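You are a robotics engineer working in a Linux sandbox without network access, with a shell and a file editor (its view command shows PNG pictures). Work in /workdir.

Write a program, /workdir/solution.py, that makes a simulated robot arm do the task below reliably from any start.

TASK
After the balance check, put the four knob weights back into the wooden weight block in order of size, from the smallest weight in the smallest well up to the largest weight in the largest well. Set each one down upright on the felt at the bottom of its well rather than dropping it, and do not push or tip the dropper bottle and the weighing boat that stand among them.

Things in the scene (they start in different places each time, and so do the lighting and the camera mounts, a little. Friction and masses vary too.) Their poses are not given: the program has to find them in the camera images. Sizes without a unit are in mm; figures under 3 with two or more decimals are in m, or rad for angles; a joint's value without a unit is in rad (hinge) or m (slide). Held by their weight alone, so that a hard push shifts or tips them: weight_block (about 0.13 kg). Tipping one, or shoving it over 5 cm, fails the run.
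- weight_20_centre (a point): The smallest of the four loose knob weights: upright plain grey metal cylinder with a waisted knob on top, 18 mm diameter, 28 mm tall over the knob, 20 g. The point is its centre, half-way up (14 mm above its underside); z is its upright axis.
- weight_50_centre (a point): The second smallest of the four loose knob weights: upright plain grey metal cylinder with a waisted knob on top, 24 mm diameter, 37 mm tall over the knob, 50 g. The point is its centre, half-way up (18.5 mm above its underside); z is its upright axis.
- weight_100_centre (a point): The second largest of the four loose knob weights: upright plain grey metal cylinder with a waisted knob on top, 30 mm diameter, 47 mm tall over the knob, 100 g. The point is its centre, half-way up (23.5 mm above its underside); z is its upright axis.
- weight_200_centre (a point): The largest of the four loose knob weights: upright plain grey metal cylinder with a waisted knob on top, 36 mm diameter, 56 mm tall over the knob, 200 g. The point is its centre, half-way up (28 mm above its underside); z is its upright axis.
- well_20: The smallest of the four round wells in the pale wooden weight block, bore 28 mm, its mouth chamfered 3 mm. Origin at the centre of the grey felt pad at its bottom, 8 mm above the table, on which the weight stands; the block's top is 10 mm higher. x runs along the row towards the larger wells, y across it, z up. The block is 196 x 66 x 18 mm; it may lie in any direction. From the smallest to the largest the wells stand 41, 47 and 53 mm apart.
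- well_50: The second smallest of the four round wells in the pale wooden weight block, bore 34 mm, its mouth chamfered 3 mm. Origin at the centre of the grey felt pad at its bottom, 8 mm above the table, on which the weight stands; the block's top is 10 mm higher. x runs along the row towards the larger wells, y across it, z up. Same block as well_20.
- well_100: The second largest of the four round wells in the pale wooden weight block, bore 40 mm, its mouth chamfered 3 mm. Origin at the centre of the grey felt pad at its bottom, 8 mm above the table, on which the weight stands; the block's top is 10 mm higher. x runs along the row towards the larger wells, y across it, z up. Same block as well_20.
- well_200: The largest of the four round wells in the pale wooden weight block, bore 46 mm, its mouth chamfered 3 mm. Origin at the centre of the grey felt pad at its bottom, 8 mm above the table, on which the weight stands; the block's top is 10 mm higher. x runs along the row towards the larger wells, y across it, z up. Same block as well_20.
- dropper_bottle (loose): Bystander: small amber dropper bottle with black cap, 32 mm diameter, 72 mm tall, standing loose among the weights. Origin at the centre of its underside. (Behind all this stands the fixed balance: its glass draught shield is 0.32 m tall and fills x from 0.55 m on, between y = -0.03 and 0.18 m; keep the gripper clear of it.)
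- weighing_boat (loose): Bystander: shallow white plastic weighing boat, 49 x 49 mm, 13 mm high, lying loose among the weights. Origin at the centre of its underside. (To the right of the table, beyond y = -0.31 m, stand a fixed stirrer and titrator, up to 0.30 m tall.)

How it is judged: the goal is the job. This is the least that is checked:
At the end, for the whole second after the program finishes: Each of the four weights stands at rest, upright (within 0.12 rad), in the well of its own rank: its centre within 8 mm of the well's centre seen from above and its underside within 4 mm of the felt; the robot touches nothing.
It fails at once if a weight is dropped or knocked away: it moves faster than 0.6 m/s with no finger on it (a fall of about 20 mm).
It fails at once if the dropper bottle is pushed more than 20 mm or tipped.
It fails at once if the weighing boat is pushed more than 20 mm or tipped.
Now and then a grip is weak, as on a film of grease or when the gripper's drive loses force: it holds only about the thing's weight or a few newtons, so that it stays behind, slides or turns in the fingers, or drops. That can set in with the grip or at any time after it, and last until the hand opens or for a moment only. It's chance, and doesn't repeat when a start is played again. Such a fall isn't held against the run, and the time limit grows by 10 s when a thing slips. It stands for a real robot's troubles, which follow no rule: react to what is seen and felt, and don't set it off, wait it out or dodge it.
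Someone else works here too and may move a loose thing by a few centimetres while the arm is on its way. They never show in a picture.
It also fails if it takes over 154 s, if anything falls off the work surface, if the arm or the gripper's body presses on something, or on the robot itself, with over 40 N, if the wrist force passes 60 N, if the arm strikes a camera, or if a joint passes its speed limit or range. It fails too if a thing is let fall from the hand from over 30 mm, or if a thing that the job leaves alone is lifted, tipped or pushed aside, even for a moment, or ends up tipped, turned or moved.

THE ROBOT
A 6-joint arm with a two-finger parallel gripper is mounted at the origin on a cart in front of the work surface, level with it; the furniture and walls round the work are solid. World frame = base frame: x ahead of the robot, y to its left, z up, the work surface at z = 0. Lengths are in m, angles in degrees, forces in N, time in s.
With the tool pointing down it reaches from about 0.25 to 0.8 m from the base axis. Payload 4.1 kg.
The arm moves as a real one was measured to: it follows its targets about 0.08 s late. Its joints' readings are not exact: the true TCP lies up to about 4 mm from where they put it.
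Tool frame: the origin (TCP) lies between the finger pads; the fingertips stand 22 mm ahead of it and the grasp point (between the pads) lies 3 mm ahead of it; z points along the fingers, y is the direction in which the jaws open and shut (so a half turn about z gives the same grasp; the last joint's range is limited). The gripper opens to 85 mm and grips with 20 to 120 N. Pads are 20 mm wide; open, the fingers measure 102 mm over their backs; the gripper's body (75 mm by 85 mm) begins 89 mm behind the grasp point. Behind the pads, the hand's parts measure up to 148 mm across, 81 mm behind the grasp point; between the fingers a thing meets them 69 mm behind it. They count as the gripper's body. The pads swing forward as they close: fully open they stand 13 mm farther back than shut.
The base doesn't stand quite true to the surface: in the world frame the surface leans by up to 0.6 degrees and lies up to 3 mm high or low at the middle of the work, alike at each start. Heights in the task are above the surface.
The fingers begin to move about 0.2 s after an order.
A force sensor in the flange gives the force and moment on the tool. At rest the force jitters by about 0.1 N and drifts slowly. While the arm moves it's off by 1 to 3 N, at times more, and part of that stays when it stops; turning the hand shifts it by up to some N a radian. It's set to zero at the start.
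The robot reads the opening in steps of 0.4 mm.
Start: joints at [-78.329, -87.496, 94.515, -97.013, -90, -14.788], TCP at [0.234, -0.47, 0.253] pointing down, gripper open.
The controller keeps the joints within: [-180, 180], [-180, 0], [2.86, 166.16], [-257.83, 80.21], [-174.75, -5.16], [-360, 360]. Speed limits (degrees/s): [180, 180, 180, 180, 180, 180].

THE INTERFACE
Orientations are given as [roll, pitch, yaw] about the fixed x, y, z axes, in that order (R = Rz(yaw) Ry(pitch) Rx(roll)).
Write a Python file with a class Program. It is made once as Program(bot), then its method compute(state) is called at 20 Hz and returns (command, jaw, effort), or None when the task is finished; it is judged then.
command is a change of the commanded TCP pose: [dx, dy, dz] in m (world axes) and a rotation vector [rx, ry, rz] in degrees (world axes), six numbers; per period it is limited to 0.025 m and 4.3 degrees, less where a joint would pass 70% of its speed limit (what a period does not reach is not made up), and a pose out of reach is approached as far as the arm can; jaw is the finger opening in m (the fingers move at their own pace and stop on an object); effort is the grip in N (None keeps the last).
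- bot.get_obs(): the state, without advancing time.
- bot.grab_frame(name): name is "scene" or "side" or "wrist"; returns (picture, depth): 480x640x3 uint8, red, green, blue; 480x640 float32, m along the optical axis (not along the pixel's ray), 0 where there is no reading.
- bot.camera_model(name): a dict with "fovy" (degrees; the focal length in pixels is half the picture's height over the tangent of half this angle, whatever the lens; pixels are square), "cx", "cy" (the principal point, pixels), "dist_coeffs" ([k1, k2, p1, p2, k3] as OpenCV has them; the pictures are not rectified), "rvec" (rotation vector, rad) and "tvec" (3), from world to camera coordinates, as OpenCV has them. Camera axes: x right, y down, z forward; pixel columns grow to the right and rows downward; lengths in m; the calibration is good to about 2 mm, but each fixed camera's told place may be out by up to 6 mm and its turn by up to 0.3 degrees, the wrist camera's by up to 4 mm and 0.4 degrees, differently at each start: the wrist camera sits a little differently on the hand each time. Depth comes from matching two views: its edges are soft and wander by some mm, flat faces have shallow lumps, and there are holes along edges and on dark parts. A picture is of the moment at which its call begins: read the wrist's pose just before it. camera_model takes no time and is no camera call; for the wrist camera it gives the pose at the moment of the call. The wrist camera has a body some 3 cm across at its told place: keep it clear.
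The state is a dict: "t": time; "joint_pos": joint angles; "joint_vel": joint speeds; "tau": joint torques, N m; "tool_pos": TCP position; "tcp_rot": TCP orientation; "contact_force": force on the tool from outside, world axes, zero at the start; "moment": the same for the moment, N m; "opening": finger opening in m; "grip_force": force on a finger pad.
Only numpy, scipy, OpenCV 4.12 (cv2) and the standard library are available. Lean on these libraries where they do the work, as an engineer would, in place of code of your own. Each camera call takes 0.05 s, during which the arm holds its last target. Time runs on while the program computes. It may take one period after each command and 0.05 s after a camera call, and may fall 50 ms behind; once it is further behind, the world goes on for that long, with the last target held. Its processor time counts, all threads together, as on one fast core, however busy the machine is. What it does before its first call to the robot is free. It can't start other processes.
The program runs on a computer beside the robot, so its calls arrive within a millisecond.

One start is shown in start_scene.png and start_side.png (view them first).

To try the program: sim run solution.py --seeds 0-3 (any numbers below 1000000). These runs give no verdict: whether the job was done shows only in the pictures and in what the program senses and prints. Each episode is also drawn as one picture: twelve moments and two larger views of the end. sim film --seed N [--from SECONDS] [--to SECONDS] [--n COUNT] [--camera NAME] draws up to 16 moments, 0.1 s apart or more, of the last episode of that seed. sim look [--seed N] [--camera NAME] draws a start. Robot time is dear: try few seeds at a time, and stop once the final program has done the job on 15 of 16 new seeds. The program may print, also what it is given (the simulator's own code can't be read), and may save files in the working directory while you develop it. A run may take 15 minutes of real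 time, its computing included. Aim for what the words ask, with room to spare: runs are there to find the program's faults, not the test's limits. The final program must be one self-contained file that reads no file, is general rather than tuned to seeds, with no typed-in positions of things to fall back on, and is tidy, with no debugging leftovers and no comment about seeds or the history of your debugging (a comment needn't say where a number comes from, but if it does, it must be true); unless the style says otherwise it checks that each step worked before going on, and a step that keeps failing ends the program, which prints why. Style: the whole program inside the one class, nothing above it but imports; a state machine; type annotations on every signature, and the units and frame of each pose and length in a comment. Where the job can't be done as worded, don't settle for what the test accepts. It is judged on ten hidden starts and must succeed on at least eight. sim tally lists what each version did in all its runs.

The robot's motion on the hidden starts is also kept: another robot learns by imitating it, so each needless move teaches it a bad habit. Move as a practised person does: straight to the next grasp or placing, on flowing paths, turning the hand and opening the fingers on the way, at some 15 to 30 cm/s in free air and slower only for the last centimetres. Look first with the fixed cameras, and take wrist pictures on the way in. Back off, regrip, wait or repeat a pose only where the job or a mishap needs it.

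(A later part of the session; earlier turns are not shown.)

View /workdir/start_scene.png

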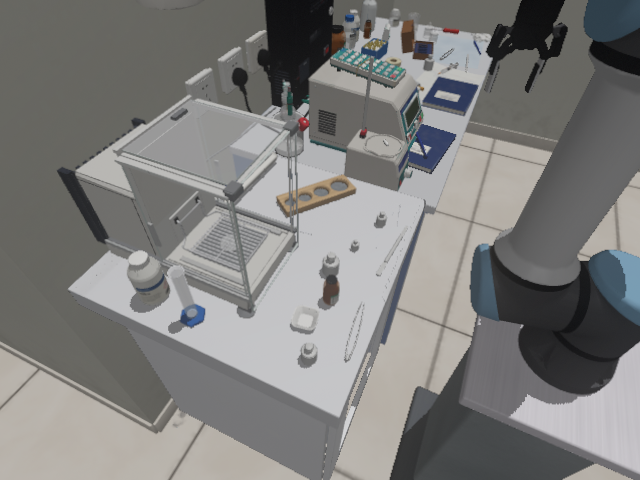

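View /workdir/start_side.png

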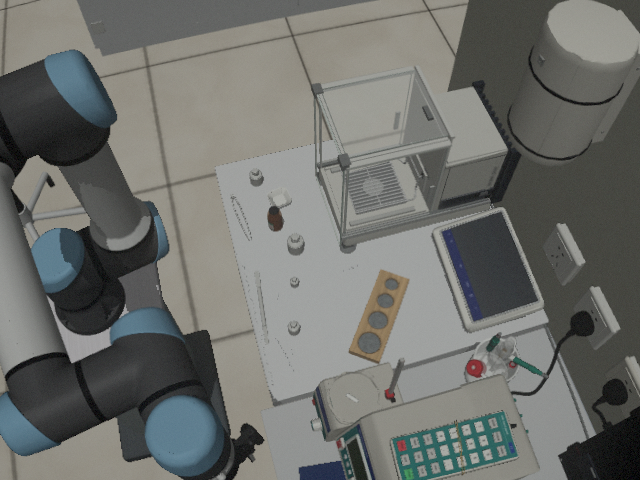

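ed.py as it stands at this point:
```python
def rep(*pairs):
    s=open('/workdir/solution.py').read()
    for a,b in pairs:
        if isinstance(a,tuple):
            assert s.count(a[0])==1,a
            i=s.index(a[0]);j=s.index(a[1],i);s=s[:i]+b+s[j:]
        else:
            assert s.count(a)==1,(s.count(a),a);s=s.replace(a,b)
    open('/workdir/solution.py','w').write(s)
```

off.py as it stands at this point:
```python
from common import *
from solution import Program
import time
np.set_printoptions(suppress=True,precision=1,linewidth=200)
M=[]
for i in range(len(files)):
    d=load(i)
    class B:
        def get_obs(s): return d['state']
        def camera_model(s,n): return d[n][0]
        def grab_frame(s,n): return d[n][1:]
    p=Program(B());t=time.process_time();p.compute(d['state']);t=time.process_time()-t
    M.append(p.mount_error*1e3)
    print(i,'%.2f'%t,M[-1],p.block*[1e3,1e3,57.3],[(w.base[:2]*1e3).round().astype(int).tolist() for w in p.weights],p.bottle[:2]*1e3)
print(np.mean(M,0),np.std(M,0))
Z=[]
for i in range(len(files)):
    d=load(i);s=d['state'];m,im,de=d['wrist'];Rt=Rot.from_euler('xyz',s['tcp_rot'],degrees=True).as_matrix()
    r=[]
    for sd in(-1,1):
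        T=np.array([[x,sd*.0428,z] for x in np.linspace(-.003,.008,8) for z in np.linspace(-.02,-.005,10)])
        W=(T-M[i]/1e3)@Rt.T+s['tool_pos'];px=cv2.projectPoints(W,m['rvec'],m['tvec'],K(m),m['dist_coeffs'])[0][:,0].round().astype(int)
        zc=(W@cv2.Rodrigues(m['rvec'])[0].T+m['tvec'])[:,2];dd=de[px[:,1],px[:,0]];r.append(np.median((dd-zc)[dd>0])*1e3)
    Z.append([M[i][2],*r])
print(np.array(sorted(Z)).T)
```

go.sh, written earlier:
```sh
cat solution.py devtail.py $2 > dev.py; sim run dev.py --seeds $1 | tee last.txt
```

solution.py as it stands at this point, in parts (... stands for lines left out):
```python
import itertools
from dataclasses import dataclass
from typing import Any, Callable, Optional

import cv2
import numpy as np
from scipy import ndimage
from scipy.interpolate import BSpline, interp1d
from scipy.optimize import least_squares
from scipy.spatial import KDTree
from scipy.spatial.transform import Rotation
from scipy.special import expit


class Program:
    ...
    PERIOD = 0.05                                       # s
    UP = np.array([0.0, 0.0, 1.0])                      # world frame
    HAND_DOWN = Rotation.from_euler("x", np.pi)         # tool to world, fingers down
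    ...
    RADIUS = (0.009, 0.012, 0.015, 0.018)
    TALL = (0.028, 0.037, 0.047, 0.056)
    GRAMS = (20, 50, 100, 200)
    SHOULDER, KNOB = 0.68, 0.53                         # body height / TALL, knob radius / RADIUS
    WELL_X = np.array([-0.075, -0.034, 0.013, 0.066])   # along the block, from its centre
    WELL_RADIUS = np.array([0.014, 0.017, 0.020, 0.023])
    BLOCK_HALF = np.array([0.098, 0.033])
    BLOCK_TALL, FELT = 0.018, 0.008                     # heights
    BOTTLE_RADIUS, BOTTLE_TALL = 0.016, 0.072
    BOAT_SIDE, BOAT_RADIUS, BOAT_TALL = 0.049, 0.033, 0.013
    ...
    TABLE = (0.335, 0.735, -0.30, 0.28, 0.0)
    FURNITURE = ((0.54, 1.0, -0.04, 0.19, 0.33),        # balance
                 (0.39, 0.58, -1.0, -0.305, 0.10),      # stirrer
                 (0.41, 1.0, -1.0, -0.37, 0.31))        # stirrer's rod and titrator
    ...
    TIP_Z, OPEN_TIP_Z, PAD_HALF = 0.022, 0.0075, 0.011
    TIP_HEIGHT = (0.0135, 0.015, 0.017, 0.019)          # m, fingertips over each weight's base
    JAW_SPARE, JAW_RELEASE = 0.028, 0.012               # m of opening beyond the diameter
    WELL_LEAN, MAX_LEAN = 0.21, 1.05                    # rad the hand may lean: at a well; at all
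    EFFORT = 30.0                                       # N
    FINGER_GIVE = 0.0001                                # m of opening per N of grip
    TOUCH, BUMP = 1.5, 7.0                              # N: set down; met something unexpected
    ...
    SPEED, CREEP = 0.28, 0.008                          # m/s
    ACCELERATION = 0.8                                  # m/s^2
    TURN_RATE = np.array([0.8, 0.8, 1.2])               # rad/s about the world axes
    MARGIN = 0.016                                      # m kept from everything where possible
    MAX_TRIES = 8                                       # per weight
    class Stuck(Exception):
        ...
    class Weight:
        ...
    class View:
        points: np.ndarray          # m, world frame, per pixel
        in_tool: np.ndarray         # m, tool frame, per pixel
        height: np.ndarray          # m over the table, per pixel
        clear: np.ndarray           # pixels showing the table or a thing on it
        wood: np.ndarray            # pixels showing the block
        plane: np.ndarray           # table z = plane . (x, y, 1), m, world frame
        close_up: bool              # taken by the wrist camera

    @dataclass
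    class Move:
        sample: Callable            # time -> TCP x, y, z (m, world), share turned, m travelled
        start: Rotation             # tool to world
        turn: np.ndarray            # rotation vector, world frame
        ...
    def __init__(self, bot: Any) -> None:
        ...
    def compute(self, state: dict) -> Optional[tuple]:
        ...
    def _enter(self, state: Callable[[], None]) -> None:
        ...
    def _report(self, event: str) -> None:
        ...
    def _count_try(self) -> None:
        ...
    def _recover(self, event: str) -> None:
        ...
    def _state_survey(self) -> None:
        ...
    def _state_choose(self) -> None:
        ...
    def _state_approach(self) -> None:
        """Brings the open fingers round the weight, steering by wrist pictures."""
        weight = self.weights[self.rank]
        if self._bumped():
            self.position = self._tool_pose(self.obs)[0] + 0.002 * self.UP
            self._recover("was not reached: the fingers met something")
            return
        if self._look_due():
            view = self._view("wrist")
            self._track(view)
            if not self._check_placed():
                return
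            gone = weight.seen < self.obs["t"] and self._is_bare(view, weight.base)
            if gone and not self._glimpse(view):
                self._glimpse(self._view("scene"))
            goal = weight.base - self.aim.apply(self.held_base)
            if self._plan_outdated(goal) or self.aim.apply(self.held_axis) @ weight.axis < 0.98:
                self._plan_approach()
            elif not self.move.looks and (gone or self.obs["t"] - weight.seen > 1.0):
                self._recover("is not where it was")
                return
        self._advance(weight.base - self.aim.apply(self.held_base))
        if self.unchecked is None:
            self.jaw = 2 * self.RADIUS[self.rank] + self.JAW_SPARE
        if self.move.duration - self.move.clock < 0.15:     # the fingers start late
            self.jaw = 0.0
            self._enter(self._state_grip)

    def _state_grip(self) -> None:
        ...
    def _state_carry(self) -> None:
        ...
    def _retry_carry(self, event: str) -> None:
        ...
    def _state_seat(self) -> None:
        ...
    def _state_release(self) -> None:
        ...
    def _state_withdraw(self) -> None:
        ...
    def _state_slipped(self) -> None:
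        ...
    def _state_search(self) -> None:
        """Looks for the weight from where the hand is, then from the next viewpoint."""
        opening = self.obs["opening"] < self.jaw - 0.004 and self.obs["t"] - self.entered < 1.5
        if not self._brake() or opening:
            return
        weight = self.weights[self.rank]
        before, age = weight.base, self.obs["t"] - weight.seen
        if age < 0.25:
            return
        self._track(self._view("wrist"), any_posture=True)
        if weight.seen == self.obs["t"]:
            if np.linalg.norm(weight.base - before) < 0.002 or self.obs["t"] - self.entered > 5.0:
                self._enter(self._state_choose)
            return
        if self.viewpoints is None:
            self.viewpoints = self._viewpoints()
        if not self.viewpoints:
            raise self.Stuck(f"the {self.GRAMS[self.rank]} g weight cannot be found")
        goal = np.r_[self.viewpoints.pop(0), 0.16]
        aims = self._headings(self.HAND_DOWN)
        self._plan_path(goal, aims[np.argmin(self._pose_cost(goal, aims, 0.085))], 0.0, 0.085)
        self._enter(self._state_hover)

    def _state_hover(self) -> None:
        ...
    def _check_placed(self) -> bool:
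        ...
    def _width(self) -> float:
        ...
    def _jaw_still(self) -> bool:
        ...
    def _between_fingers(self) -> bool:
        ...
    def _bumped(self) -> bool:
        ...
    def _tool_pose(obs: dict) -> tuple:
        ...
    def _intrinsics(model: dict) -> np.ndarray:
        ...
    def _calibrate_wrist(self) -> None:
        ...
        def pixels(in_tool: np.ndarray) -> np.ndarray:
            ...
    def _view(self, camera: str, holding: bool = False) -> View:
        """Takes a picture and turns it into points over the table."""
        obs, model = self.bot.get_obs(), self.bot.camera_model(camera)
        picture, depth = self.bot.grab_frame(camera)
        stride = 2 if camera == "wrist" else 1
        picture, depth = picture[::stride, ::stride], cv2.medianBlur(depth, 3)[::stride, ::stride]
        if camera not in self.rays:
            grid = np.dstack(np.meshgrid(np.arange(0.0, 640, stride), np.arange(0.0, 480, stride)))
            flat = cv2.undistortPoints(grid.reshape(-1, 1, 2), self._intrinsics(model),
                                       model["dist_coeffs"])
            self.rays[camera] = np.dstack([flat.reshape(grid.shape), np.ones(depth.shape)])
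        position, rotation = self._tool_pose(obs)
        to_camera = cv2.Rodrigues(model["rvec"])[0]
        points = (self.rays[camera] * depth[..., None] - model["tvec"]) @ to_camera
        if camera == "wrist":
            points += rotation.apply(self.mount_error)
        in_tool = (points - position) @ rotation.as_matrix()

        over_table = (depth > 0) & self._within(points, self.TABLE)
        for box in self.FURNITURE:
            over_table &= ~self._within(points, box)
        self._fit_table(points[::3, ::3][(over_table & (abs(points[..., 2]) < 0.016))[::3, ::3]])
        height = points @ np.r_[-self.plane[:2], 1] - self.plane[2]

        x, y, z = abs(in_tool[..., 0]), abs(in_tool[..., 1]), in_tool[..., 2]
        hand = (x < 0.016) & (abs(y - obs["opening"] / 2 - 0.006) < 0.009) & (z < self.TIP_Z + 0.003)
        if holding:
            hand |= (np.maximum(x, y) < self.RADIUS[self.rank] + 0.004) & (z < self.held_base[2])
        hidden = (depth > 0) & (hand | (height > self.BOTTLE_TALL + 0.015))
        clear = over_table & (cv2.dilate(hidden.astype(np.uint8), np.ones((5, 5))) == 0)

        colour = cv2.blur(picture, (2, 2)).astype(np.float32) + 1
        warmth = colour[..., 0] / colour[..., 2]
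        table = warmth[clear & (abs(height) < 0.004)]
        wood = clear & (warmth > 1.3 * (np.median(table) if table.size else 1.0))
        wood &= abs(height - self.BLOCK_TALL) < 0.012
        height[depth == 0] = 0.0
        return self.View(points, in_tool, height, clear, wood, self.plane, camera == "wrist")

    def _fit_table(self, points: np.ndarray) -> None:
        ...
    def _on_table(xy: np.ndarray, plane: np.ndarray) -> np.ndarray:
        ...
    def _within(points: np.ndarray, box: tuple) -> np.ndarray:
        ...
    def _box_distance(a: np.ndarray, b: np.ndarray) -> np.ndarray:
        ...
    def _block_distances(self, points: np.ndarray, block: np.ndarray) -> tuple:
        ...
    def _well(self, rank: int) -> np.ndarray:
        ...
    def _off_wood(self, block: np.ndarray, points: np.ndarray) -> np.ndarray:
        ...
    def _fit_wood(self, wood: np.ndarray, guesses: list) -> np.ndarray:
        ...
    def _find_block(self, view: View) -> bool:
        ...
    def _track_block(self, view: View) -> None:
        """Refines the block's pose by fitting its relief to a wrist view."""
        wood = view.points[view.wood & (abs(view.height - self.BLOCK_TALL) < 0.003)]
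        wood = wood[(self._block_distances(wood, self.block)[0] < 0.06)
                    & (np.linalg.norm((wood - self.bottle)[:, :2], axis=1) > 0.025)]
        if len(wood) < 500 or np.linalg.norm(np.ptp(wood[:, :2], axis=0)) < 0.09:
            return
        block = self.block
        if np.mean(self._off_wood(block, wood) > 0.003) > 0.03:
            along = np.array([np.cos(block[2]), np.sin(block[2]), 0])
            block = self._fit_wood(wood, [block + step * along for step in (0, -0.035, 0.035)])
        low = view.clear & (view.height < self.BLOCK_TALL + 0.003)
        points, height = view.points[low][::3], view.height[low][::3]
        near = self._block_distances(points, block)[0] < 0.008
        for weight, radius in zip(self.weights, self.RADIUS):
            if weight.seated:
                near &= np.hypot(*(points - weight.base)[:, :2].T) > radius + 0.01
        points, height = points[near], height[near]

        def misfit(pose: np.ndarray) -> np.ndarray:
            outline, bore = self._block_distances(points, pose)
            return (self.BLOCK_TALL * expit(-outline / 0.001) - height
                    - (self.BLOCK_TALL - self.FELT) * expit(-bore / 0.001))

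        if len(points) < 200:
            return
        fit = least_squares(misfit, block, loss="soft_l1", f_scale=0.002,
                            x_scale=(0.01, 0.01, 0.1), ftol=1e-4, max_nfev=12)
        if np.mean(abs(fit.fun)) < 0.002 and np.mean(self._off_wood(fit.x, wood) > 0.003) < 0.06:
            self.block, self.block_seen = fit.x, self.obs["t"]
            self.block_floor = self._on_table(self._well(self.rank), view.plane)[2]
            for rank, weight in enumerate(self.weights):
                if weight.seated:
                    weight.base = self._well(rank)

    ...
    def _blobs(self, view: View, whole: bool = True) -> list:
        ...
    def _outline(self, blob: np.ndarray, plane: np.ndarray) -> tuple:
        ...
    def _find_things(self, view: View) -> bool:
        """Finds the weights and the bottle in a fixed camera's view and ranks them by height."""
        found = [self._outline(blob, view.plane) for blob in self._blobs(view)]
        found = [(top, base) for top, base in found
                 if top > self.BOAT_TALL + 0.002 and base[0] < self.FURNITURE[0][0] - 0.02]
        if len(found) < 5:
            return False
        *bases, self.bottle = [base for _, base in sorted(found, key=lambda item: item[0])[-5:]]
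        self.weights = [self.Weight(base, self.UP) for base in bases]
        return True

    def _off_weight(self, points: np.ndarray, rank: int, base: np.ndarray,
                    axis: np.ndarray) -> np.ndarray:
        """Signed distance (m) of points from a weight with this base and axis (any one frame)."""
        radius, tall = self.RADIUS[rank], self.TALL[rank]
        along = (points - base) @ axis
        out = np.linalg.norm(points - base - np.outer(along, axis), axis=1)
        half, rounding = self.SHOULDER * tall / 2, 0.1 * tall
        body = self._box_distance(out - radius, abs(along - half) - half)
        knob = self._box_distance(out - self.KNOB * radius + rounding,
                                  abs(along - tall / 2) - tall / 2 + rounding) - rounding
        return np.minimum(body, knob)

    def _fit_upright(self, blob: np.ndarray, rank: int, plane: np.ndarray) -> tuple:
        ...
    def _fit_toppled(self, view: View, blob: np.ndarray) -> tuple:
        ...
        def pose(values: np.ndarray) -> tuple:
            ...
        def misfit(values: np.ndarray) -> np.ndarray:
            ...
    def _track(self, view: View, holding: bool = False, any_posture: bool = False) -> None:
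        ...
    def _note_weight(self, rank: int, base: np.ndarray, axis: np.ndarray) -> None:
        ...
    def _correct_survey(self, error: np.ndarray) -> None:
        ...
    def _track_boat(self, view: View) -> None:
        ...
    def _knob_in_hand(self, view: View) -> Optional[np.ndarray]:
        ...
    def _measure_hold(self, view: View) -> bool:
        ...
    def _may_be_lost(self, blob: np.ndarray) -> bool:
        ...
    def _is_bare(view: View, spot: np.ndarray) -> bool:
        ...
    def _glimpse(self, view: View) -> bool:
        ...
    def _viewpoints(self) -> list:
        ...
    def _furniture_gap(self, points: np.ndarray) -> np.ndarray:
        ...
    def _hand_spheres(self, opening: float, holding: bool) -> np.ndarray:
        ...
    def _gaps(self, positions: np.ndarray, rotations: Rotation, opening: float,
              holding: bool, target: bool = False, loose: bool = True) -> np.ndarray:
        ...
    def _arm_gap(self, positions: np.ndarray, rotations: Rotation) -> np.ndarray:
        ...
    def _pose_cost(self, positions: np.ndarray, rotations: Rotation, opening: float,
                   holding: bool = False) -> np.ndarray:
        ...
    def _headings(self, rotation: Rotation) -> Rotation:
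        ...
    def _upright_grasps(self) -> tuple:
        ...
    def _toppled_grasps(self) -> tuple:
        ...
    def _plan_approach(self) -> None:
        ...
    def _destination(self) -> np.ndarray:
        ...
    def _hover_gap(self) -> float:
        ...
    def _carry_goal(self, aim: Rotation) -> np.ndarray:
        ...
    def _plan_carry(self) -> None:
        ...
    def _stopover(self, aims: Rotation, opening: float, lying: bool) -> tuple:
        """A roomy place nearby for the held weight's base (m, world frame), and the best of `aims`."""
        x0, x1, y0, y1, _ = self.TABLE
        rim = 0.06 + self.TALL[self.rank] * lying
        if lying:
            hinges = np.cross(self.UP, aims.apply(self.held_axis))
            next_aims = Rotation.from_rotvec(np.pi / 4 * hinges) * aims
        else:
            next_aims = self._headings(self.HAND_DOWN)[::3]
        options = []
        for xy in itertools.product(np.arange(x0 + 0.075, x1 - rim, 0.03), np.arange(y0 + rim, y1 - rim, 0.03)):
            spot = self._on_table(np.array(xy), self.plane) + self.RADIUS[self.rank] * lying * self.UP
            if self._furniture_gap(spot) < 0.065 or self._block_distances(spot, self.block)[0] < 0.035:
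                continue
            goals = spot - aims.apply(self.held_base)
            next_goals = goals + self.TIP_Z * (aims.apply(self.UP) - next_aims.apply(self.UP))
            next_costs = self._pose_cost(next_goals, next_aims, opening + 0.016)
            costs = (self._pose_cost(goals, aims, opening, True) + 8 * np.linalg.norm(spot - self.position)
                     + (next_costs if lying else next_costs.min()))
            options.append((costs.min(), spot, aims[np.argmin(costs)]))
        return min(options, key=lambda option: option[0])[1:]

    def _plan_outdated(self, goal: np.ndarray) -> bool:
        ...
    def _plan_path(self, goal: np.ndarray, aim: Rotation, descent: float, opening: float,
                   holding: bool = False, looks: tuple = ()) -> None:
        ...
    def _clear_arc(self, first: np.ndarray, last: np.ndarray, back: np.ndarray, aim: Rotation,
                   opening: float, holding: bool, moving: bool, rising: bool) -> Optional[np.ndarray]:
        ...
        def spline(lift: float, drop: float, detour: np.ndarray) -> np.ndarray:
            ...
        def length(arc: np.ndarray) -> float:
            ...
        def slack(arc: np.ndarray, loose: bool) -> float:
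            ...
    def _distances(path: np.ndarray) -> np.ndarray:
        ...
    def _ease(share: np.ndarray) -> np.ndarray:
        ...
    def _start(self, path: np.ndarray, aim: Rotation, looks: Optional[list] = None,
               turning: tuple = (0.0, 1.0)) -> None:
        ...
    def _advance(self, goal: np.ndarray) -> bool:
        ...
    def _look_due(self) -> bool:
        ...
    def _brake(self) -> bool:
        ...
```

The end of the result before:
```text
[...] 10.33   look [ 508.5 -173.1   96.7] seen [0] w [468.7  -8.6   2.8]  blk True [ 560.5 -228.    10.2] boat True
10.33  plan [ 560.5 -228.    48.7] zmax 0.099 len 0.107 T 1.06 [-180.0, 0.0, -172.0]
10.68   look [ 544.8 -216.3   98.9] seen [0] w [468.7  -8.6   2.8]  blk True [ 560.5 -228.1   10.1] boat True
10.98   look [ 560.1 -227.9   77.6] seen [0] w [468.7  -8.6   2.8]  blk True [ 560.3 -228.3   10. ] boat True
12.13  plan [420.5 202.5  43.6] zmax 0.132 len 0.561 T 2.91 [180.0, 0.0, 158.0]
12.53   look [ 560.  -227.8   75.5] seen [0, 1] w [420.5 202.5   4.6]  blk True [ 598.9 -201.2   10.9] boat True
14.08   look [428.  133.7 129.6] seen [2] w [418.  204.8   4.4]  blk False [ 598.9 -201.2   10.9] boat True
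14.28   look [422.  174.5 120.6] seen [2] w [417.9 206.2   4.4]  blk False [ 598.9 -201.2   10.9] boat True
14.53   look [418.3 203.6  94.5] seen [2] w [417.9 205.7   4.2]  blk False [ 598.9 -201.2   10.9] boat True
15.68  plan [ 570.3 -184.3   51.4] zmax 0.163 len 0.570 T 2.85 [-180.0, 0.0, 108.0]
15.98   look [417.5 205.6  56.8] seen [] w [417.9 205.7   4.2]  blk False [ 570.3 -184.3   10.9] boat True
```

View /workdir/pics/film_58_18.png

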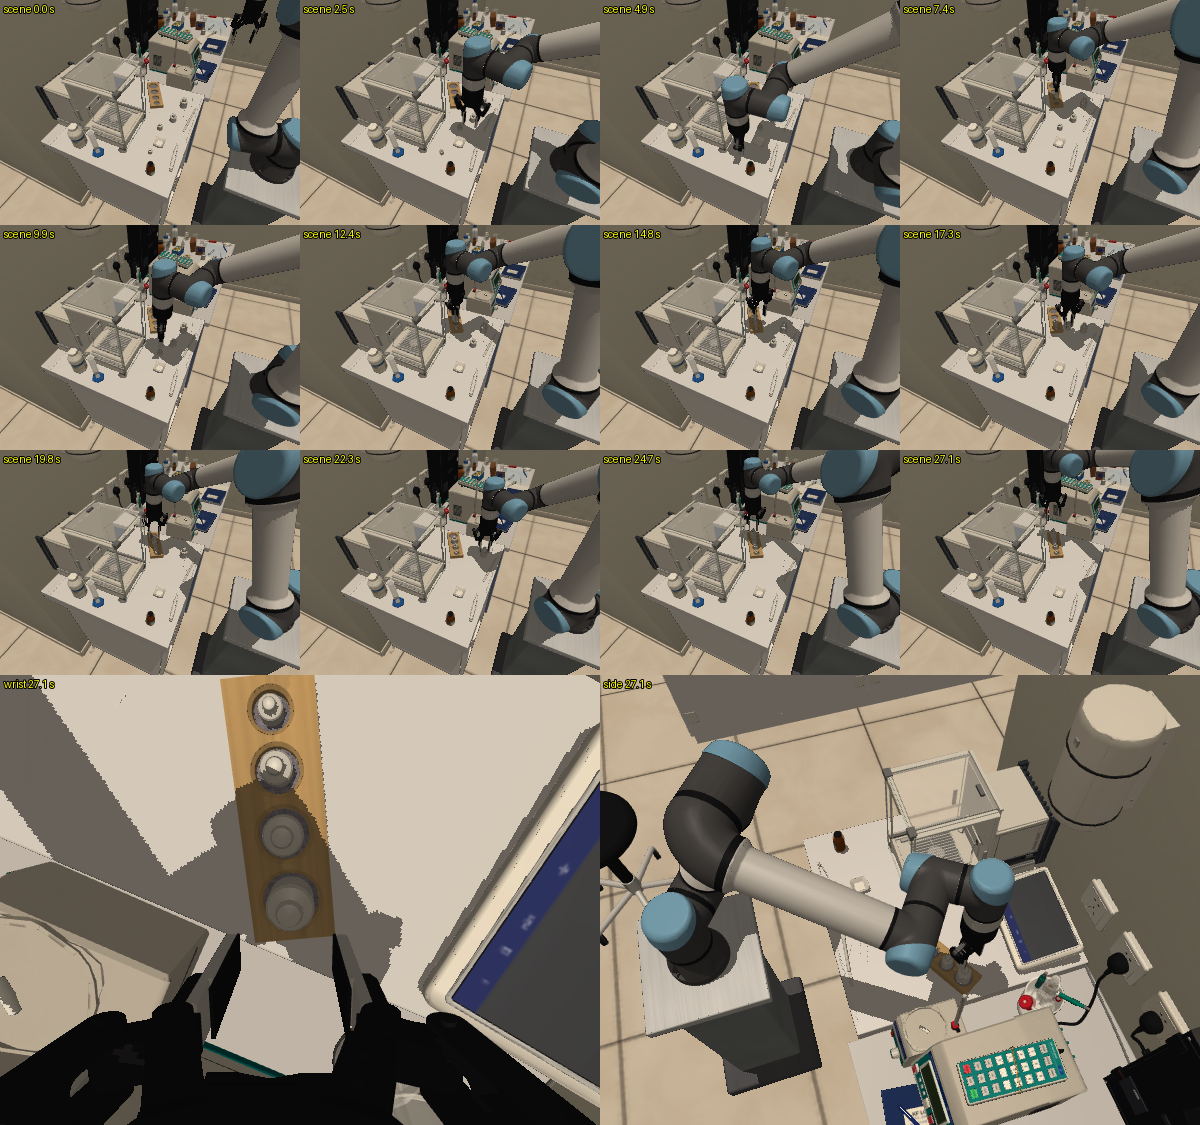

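```bash
cd /workdir; rm -f data/f_*; python3 - <<'E'
from ed import rep
rep(('''            return (self.BLOCK_TALL * expit(-outline / 0.001) - height
                    - (self.BLOCK_TALL - self.FELT) * expit(-bore / 0.001))
''','''            relief = (self.BLOCK_TALL * expit(-outline / 0.001)
                      - (self.BLOCK_TALL - self.FELT) * expit(-bore / 0.001))
            anchor = np.tile(pose[:2] - block[:2], 15)      # holds the fit where few edges show
            return np.r_[relief - height, anchor]
'''),
(('        """Finds the weights and the bottle in a fixed','    def _off_weight'),'''        """Finds the weights and the bottle in the scene camera's view, telling them by height.

        A weight that does not show is first sought behind the bottle.
        """
        found = [self._outline(blob, view.plane) for blob in self._blobs(view)]
        found = [(top, base) for top, base in found
                 if top > self.BOAT_TALL + 0.002 and base[0] < self.FURNITURE[0][0] - 0.02]
        if len(found) < 4:
            return False
        expected = np.r_[self.TALL, self.BOTTLE_TALL] - 0.005       # soft depth edges flatten a top
        pairs = linear_sum_assignment(np.subtract.outer(expected, [top for top, _ in found]) ** 2)
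        bases = {thing: found[blob][1] for thing, blob in zip(*pairs)}
        if 4 not in bases:
            return False
        self.bottle = bases[4]
        behind = (self.bottle - view.eye) * [1, 1, 0]
        hidden = self.bottle + 0.07 * behind / np.linalg.norm(behind)
        self.weights = [self.Weight(bases.get(rank, hidden), self.UP) for rank in range(4)]
        return True

'''),
('import least_squares','import least_squares, linear_sum_assignment'),
('        close_up: bool ','        eye: np.ndarray             # the camera\'s place, m, world frame\n        close_up: bool '),
('        return self.View(points, in_tool, height, clear, wood, self.plane, camera == "wrist")',
 '        eye = -model["tvec"] @ to_camera\n        return self.View(points, in_tool, height, clear, wood, self.plane, eye, camera == "wrist")'),
('''            gone = weight.seen''','''            if weight.seated:
                self._enter(self._state_choose)
                return
            gone = weight.seen'''),
('''        aims = self._headings(self.HAND_DOWN)
        self._plan_path(goal''','''        if np.linalg.norm(goal - self.position) < 0.02:
            return
        aims = self._headings(self.HAND_DOWN)
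        self._plan_path(goal'''))
E
cat > t4.py <<'E'
Dev=Program
class Program(Dev):
    def _blobs(s,v,whole=True):
        b=super()._blobs(v,whole)
        return b if s.weights else [x for x in b if s._outline(x,v.plane)[0]>.027]
E
python3 off.py | head -24 | cut -c46-130; bash go.sh 18-19 t4.py; sed -n 1,400p solution.py; awk 'length>105{print FILENAME":"NR": "length}' solution.py; wc -l solution.py
```

```text
] [[454, 156], [413, 226], [420, -74], [433, 65]] [462.1   8.9]
] [[440, -73], [413, 217], [414, -167], [432, 81]] [462.8   8.2]
] [[430, 77], [453, 155], [415, 228], [401, -160]] [427.8 -57. ]
] [[408, 215], [463, 7], [416, -168], [432, 76]] [460.4 143.5]
] [[456, 155], [470, 4], [409, 213], [415, -164]] [434.9  86.9]
] [[433, 76], [436, -64], [471, 12], [461, 149]] [ 405.2 -170.4]
] [[425, 221], [430, 84], [440, -73], [458, -1]] [ 412.1 -167.8]
] [[469, 6], [392, -171], [426, 72], [426, -74]] [406.8 230.1]
] [[400, -179], [422, 217], [433, 69], [455, 151]] [461.4   9.6]
] [[457, 8], [425, 83], [447, 150], [414, 231]] [ 407.2 -155.2]
6] [[428, -58], [403, -173], [457, 162], [412, 216]] [456.3  15.5]
7] [[463, 1], [431, 67], [438, -74], [398, -169]] [459.2 152.1]
9] [[464, 10], [426, 68], [410, 215], [435, -57]] [460.1 157.9]
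8] [[461, 156], [424, 69], [402, 228], [427, -64]] [ 403.3 -158.7]
9] [[415, 224], [436, 84], [433, -52], [455, 157]] [ 407.7 -170.2]
[[415, 209], [427, -61], [453, 156], [459, -4]] [430.   84.7]
[[440, -78], [469, -4], [418, 208], [430, 79]] [454.3 159.9]
4] [[471, 6], [418, -165], [467, 139], [413, 218]] [428.3  87.6]
[[459, 136], [469, 0], [429, -70], [410, -184]] [420.1 220.2]
6] [[424, -73], [428, 76], [407, 223], [406, -170]] [450.3 160.2]
6] [[434, -73], [459, 142], [404, -174], [427, 59]] [409.7 209. ]
2] [[416, 225], [443, 63], [435, -66], [468, 150]] [458.6  -1.1]
9] [[454, -7], [421, -70], [406, 230], [426, 76]] [ 399.6 -164.5]
[[422, 72], [462, 7], [424, -63], [411, 226]] [455.9 152.8]
seed 18: ran (32.55 s)
  peaks (forces smoothed over 0.04 s; joint_speed as a share of its limit): {'wrist_N': 7.18, 'joint_speed': 0.51}; upsets: ['weight_20 was moved 35 mm at 2.2 s']
  printed:
    id 334639
    5.2 s: the 20 g weight slipped out of the fingers
    23.6 s: the 200 g weight slipped out of the fingers
    Done: each weight was seen standing in its well.
     0 [-0.2  1.2  0. ] |  1 [-1.2  0.4  0.1] |  2 [-0.6  0.2  0. ] |  3 [-1.1  0.1 -0. ] dz ['-0.3', '0.1', '0.2', '0.3'] mingap 6.6 cpu 0.136
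seed 19: ran (27.45 s)
  peaks (forces smoothed over 0.04 s; joint_speed as a share of its limit): {'wrist_N': 7.15, 'joint_speed': 0.6}
  printed:
    id 100872
    Done: each weight was seen standing in its well.
     0 [-0.4  0.6  0.2] |  1 [0.6 0.  0.3] |  2 [0.5 0.4 0.4] |  3 [0.1 1.6 0. ] dz ['0.1', '0.0', '0.1', '0.6'] mingap 6.6 cpu 0.060
seed 18 drawn, picture: /workdir/pics/film_63_18.png
seed 19 drawn, picture: /workdir/pics/film_63_19.png
2 run
import itertools
from dataclasses import dataclass
from typing import Any, Callable, Optional

import cv2
import numpy as np
from scipy import ndimage
from scipy.interpolate import BSpline, interp1d
from scipy.optimize import least_squares, linear_sum_assignment
from scipy.spatial import KDTree
from scipy.spatial.transform import Rotation
from scipy.special import expit


class Program:
    """Puts four knob weights into their wells, smallest first.

    State machine (one `_state_*` method each):
        survey -> choose -> approach -> grip -> carry -> seat -> release -> choose ...
        ... -> choose -> withdraw -> end
    A slip leads to `slipped`; a weight that is not where it should be, to `search` and `hover`.
    A toppled weight is first stood on the table and then fetched like any other.

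    Units are m, rad, s and N, and poses are in the world frame, unless a comment says otherwise.
    A "height" is measured from the table, a "base" is the centre of a thing's underside.
    """

    PERIOD = 0.05                                       # s
    UP = np.array([0.0, 0.0, 1.0])                      # world frame
    HAND_DOWN = Rotation.from_euler("x", np.pi)         # tool to world, fingers down

    # The things (m), weights and wells by rank.
    RADIUS = (0.009, 0.012, 0.015, 0.018)
    TALL = (0.028, 0.037, 0.047, 0.056)
    GRAMS = (20, 50, 100, 200)
    SHOULDER, KNOB = 0.68, 0.53                         # body height / TALL, knob radius / RADIUS
    WELL_X = np.array([-0.075, -0.034, 0.013, 0.066])   # along the block, from its centre
    WELL_RADIUS = np.array([0.014, 0.017, 0.020, 0.023])
    BLOCK_HALF = np.array([0.098, 0.033])
    BLOCK_TALL, FELT = 0.018, 0.008                     # heights
    BOTTLE_RADIUS, BOTTLE_TALL = 0.016, 0.072
    BOAT_SIDE, BOAT_RADIUS, BOAT_TALL = 0.049, 0.033, 0.013

    # Fixed furniture (m, world frame): x from, x to, y from, y to, top.
    TABLE = (0.335, 0.735, -0.30, 0.28, 0.0)
    FURNITURE = ((0.54, 1.0, -0.04, 0.19, 0.33),        # balance
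                 (0.39, 0.58, -1.0, -0.305, 0.10),      # stirrer
                 (0.41, 1.0, -1.0, -0.37, 0.31))        # stirrer's rod and titrator

    # The hand (m, tool frame) and how it grips.
    TIP_Z, OPEN_TIP_Z, PAD_HALF = 0.022, 0.0075, 0.011
    TIP_HEIGHT = (0.0135, 0.015, 0.017, 0.019)          # m, fingertips over each weight's base
    JAW_SPARE, JAW_RELEASE = 0.028, 0.012               # m of opening beyond the diameter
    WELL_LEAN, MAX_LEAN = 0.21, 1.05                    # rad the hand may lean: at a well; at all
    EFFORT = 30.0                                       # N
    FINGER_GIVE = 0.0001                                # m of opening per N of grip
    TOUCH, BUMP = 1.5, 7.0                              # N: set down; met something unexpected

    # Motion.
    SPEED, CREEP = 0.28, 0.008                          # m/s
    ACCELERATION = 0.8                                  # m/s^2
    TURN_RATE = np.array([0.8, 0.8, 1.2])               # rad/s about the world axes
    MARGIN = 0.016                                      # m kept from everything where possible
    MAX_TRIES = 8                                       # per weight

    class Stuck(Exception):
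        """The job cannot go on; the message says why."""

    @dataclass
    class Weight:
        base: np.ndarray            # m, world frame
        axis: np.ndarray            # unit vector from base to knob, world frame
        seen: float = -1.0          # s, when the wrist camera last saw it
        seated: bool = False
        tries: int = 0

    @dataclass
    class View:
        points: np.ndarray          # m, world frame, per pixel
        in_tool: np.ndarray         # m, tool frame, per pixel
        height: np.ndarray          # m over the table, per pixel
        clear: np.ndarray           # pixels showing the table or a thing on it
        wood: np.ndarray            # pixels showing the block
        plane: np.ndarray           # table z = plane . (x, y, 1), m, world frame
        eye: np.ndarray             # the camera's place, m, world frame
        close_up: bool              # taken by the wrist camera

    @dataclass
    class Move:
        sample: Callable            # time -> TCP x, y, z (m, world), share turned, m travelled
        start: Rotation             # tool to world
        turn: np.ndarray            # rotation vector, world frame
        goal: np.ndarray            # TCP, m, world frame
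        duration: float             # s
        looks: list                 # m travelled at which wrist pictures are due
        shift: np.ndarray           # m, world frame: correction of the goal applied so far
        clock: float = 0.0          # s
        travelled: float = 0.0      # m

    def __init__(self, bot: Any) -> None:
        self.bot = bot
        self.state: Optional[Callable[[], None]] = self._state_survey
        self.entered = 0.0                  # s, when the state began
        self.obs: dict = {}
        self.history: list = []             # the latest observations, oldest first
        self.rays: dict = {}                # per camera: pixel rays at unit depth, camera frame
        self.mount_error = np.zeros(3)      # m, tool frame: true less told wrist camera place
        self.plane = np.zeros(3)            # as View.plane

        self.position = np.zeros(3)         # commanded TCP, m, world frame
        self.velocity = np.zeros(3)         # commanded, m/s, world frame
        self.rotation = self.HAND_DOWN      # commanded, tool to world
        self.resting = 5                    # periods since the commanded pose last changed
        self.jaw = 0.085                    # commanded opening, m
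        self.move: Optional[Program.Move] = None
        self.aim = self.HAND_DOWN           # tool to world at the end of the move
        self.goal_opening = 0.085           # m, the opening planned for the end of the move
        self.goal_gap = 0.0                 # m, the hand's planned clearance there

        self.weights: list = []
        self.block = np.zeros(3)            # centre x, y (m) and heading (rad), world frame
        self.block_floor = 0.0              # world z of the table under the block, m
        self.block_seen = -1.0              # s
        self.bottle = np.zeros(3)           # base, m, world frame
        self.bottle_seen = False            # by the wrist camera
        self.boat: Optional[np.ndarray] = None      # base, m, world frame

        self.rank = 0                       # the weight being worked on
        self.unchecked: Optional[int] = None        # a weight set down but not yet looked at
        self.held_base = np.zeros(3)        # m, tool frame
        self.held_axis = -self.UP           # tool frame
        self.held_width = 0.0               # m
        self.held_force = 0.0               # N, the grip when the hold was last checked
        self.stand: Optional[np.ndarray] = None     # m, world: the base's stopover on the table
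        self.goal_axis = self.UP            # world frame: the weight's axis once set down
        self.force_zero = 0.0               # N, world z
        self.viewpoints: Optional[list] = None      # x, y (m, world) still to be searched

    def compute(self, state: dict) -> Optional[tuple]:
        self.obs = state
        self.history = self.history[-7:] + [state]
        # The controller drops what it cannot follow, so the commanded pose is checked at rest.
        if self.resting >= 5 and np.linalg.norm(state["tool_pos"] - self.position) > 0.001:
            self.position, self.rotation = self._tool_pose(state)
        position, rotation = self.position.copy(), self.rotation
        try:
            self.state()
            if self.state == self._state_choose:
                self.state()
        except self.Stuck as reason:
            print(f"Stopped: {reason}.")
            self.state = None
        if self.state is None:
            return None
        step = self.position - position
        self.velocity = step / self.PERIOD
        turn = (self.rotation * rotation.inv()).as_rotvec(degrees=True)
        self.resting = self.resting + 1 if np.linalg.norm(np.r_[step, turn]) < 2e-4 else 0
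        return np.r_[step, turn], self.jaw, self.EFFORT

    # ------------------------------------------------------------------ states

    def _enter(self, state: Callable[[], None]) -> None:
        self.state, self.entered = state, self.obs["t"]

    def _report(self, event: str) -> None:
        print(f"{self.obs['t']:.1f} s: the {self.GRAMS[self.rank]} g weight {event}")

    def _count_try(self) -> None:
        self.weights[self.rank].tries += 1
        if self.weights[self.rank].tries > self.MAX_TRIES:
            raise self.Stuck(f"the {self.GRAMS[self.rank]} g weight is not in its well "
                             f"after {self.MAX_TRIES} tries")

    def _recover(self, event: str) -> None:
        """Reports a mishap and starts to look for the current weight."""
        self._report(event)
        self.weights[self.rank].seated = False
        self.viewpoints = None
        self.jaw = 2 * self.RADIUS[self.rank] + self.JAW_SPARE
        self._enter(self._state_search)

    def _state_survey(self) -> None:
        """Finds everything with the fixed cameras and calibrates the wrist camera."""
        side, scene = self._view("side"), self._view("scene")
        if (self._find_block(side) or self._find_block(scene)) and self._find_things(scene):
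            self._calibrate_wrist()
            self._enter(self._state_choose)
        elif self.obs["t"] - self.entered > 3.0:
            raise self.Stuck("the fixed cameras do not show the block, bottle and four weights")

    def _state_choose(self) -> None:
        """Sets off for the smallest weight that is not in its well, or away if there is none."""
        waiting = [rank for rank, weight in enumerate(self.weights) if not weight.seated]
        if not waiting:
            self._start(np.linspace(self.position, self.position + 0.07 * self.UP), self.rotation)
            self._enter(self._state_withdraw)
            return
        self.rank = waiting[0]
        self._count_try()
        if self.stand is None and self._between_fingers():
            self.jaw = 0.0
            self._enter(self._state_grip)
        else:
            self._plan_approach()
            self._enter(self._state_approach)

    def _state_approach(self) -> None:
        """Brings the open fingers round the weight, steering by wrist pictures."""
        weight = self.weights[self.rank]
        if self._bumped():
            self.position = self._tool_pose(self.obs)[0] + 0.002 * self.UP
            self._recover("was not reached: the fingers met something")
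            return
        if self._look_due():
            view = self._view("wrist")
            self._track(view)
            if not self._check_placed():
                return
            if weight.seated:
                self._enter(self._state_choose)
                return
            gone = weight.seen < self.obs["t"] and self._is_bare(view, weight.base)
            if gone and not self._glimpse(view):
                self._glimpse(self._view("scene"))
            goal = weight.base - self.aim.apply(self.held_base)
            if self._plan_outdated(goal) or self.aim.apply(self.held_axis) @ weight.axis < 0.98:
                self._plan_approach()
            elif not self.move.looks and (gone or self.obs["t"] - weight.seen > 1.0):
                self._recover("is not where it was")
                return
        self._advance(weight.base - self.aim.apply(self.held_base))
        if self.unchecked is None:
            self.jaw = 2 * self.RADIUS[self.rank] + self.JAW_SPARE
        if self.move.duration - self.move.clock < 0.15:     # the fingers start late
            self.jaw = 0.0
            self._enter(self._state_grip)

    def _state_grip(self) -> None:
        """Closes the fingers and checks that they hold the weight's body firmly."""
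        self._advance(self.weights[self.rank].base - self.aim.apply(self.held_base))
        if self.obs["t"] - self.entered < 0.4 or not self._jaw_still():
            return
        if abs(self._width() - 2 * self.RADIUS[self.rank]) > 0.003:
            self._recover("was not gripped by its body")
        elif self.obs["grip_force"] < self.EFFORT / 3:
            self._recover("is gripped too weakly")
        else:
            self.held_width, self.held_force = self._width(), self.obs["grip_force"]
            self._plan_carry()
            self._enter(self._state_carry)

    def _state_carry(self) -> None:
        """Carries the weight to just over its place, watching the block and the grip."""
        if self._width() < self.held_width - 0.0025:
            self._brake()
            self._enter(self._state_slipped)
            return
        self.force_zero = np.median([obs["contact_force"][2] for obs in self.history])
        nearly_down = np.linalg.norm(self.obs["tool_pos"] - self._carry_goal(self.aim)) < 0.005
        if nearly_down and self.obs["contact_force"][2] - self.force_zero > 2 * self.TOUCH:
            self._state_seat()
            return
        if self._bumped():
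            self.position = self._tool_pose(self.obs)[0]
            self._retry_carry("met something on the way down")
            return
        grip_changed = abs(self.obs["grip_force"] - self.held_force) > self.EFFORT / 3
        if self._look_due() or grip_changed:
            view = self._view("wrist", holding=True)
            self._track(view, holding=True)
            if not self._measure_hold(view) and self.obs["grip_force"] < 0.5:
                self._enter(self._state_slipped)
                return
            if self._plan_outdated(self._carry_goal(self.aim)):
                self._plan_carry()
        if self.stand is None and not self.move.looks and self.obs["t"] - self.block_seen > 2.0:
            self._find_block(self._view("side"))
            self._retry_carry("has no well in sight")
        elif self._advance(self._carry_goal(self.aim)):
            self._enter(self._state_seat)

    def _retry_carry(self, event: str) -> None:
        self._report(event)
        self._count_try()
        self.velocity = np.zeros(3)
        self._plan_carry()
        self._enter(self._state_carry)

    def _state_seat(self) -> None:
        """Lowers the weight until the wrist feels it stand."""
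        if self.obs["contact_force"][2] - self.force_zero > self.TOUCH:
            self.position[2] = self.obs["tool_pos"][2]
        elif self.position[2] > self._carry_goal(self.aim)[2] - 2 * self._hover_gap() - 0.002:
            self.position[2] -= self.CREEP * self.PERIOD
            return
        self.jaw = 2 * self.RADIUS[self.rank] + self.JAW_RELEASE
        self._enter(self._state_release)

    def _state_release(self) -> None:
        """Lets go. The result is checked in a wrist picture as the hand leaves."""
        if self.obs["opening"] > self.jaw - self.JAW_RELEASE / 2:
            weight = self.weights[self.rank]
            weight.base, weight.axis = self._destination(), self.goal_axis
            if self.stand is None:
                weight.seated, self.unchecked = True, self.rank
            self._enter(self._state_choose)
        elif self.obs["t"] - self.entered > 3.0:
            raise self.Stuck("the fingers do not open")

    def _state_withdraw(self) -> None:
        """Lifts the hand clear and checks the result."""
        if not self._advance(self.move.goal):
            return
        self._track(self._view("wrist"))
        if not self._check_placed():
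            return
        if all(weight.seated for weight in self.weights):
            print("Done: each weight was seen standing in its well.")
            self.state = None
        else:
            self._enter(self._state_choose)

    def _state_slipped(self) -> None:
        """The fingers closed further: goes on if they caught the knob, else looks for the weight."""
        self._brake()
        if self.obs["opening"] < 0.3 * self.RADIUS[self.rank]:
            self._recover("slipped out of the fingers")
        elif self._jaw_still():
            if self._measure_hold(self._view("wrist", holding=True)) or self.obs["grip_force"] > 0.5:
                self.held_width = self._width()
                self._retry_carry("slid in the fingers")
            else:
                self._recover("is no longer in the fingers")

    def _state_search(self) -> None:
        """Looks for the weight from where the hand is, then from the next viewpoint."""
        opening = self.obs["opening"] < self.jaw - 0.004 and self.obs["t"] - self.entered < 1.5
        if not self._brake() or opening:
            return
        weight = self.weights[self.rank]
        before, age = weight.base, self.obs["t"] - weight.seen
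        if age < 0.25:
            return
        self._track(self._view("wrist"), any_posture=True)
        if weight.seen == self.obs["t"]:
            if np.linalg.norm(weight.base - before) < 0.002 or self.obs["t"] - self.entered > 5.0:
                self._enter(self._state_choose)
            return
        if self.viewpoints is None:
            self.viewpoints = self._viewpoints()
        if not self.viewpoints:
            raise self.Stuck(f"the {self.GRAMS[self.rank]} g weight cannot be found")
        goal = np.r_[self.viewpoints.pop(0), 0.16]
        if np.linalg.norm(goal - self.position) < 0.02:
            return
        aims = self._headings(self.HAND_DOWN)
        self._plan_path(goal, aims[np.argmin(self._pose_cost(goal, aims, 0.085))], 0.0, 0.085)
        self._enter(self._state_hover)

    def _state_hover(self) -> None:
        """Goes to a viewpoint, opening the fingers wide to clear the camera's view."""
        if self.position[2] > self.BOTTLE_TALL + self.TIP_Z + self.MARGIN:
            self.jaw = 0.085
        if self._advance(self.move.goal):
            self._enter(self._state_search)

    # ------------------------------------------------------------------ checks

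    def _check_placed(self) -> bool:
        """Whether the weight last set down shows in its well; starts the recovery if not."""
        rank, self.unchecked = self.unchecked, None
        if rank is None or self.weights[rank].seated and self.weights[rank].seen == self.obs["t"]:
            return True
        self.rank = rank
        self._recover("is not seen standing in its well")
        return False

    def _width(self) -> float:
        """Width (m) of what the fingers hold."""
        return self.obs["opening"] + self.FINGER_GIVE * self.obs["grip_force"]

    def _jaw_still(self) -> bool:
        return np.ptp([obs["opening"] for obs in self.history[-3:]]) < 0.0005

    def _between_fingers(self) -> bool:
        """Whether the current weight already is where the planned grasp wants it."""
        weight = self.weights[self.rank]
        offset = self.position + self.rotation.apply(self.held_base) - weight.base
        return np.linalg.norm(offset) < 0.003 and self.rotation.apply(self.held_axis) @ weight.axis > 0.99

    def _bumped(self) -> bool:
        """Whether the upward force jumped while the hand was going down."""
        force = [obs["contact_force"][2] for obs in self.history]
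        return self.velocity[2] < 0 and force[-1] - np.median(force) > self.BUMP

    # ------------------------------------------------------------------ pictures

    @staticmethod
    def _tool_pose(obs: dict) -> tuple:
solution.py:390: 106
solution.py:586: 107
solution.py:908: 108
solution.py:973: 112
solution.py:980: 107
solution.py:1057: 107
1118 solution.py
```

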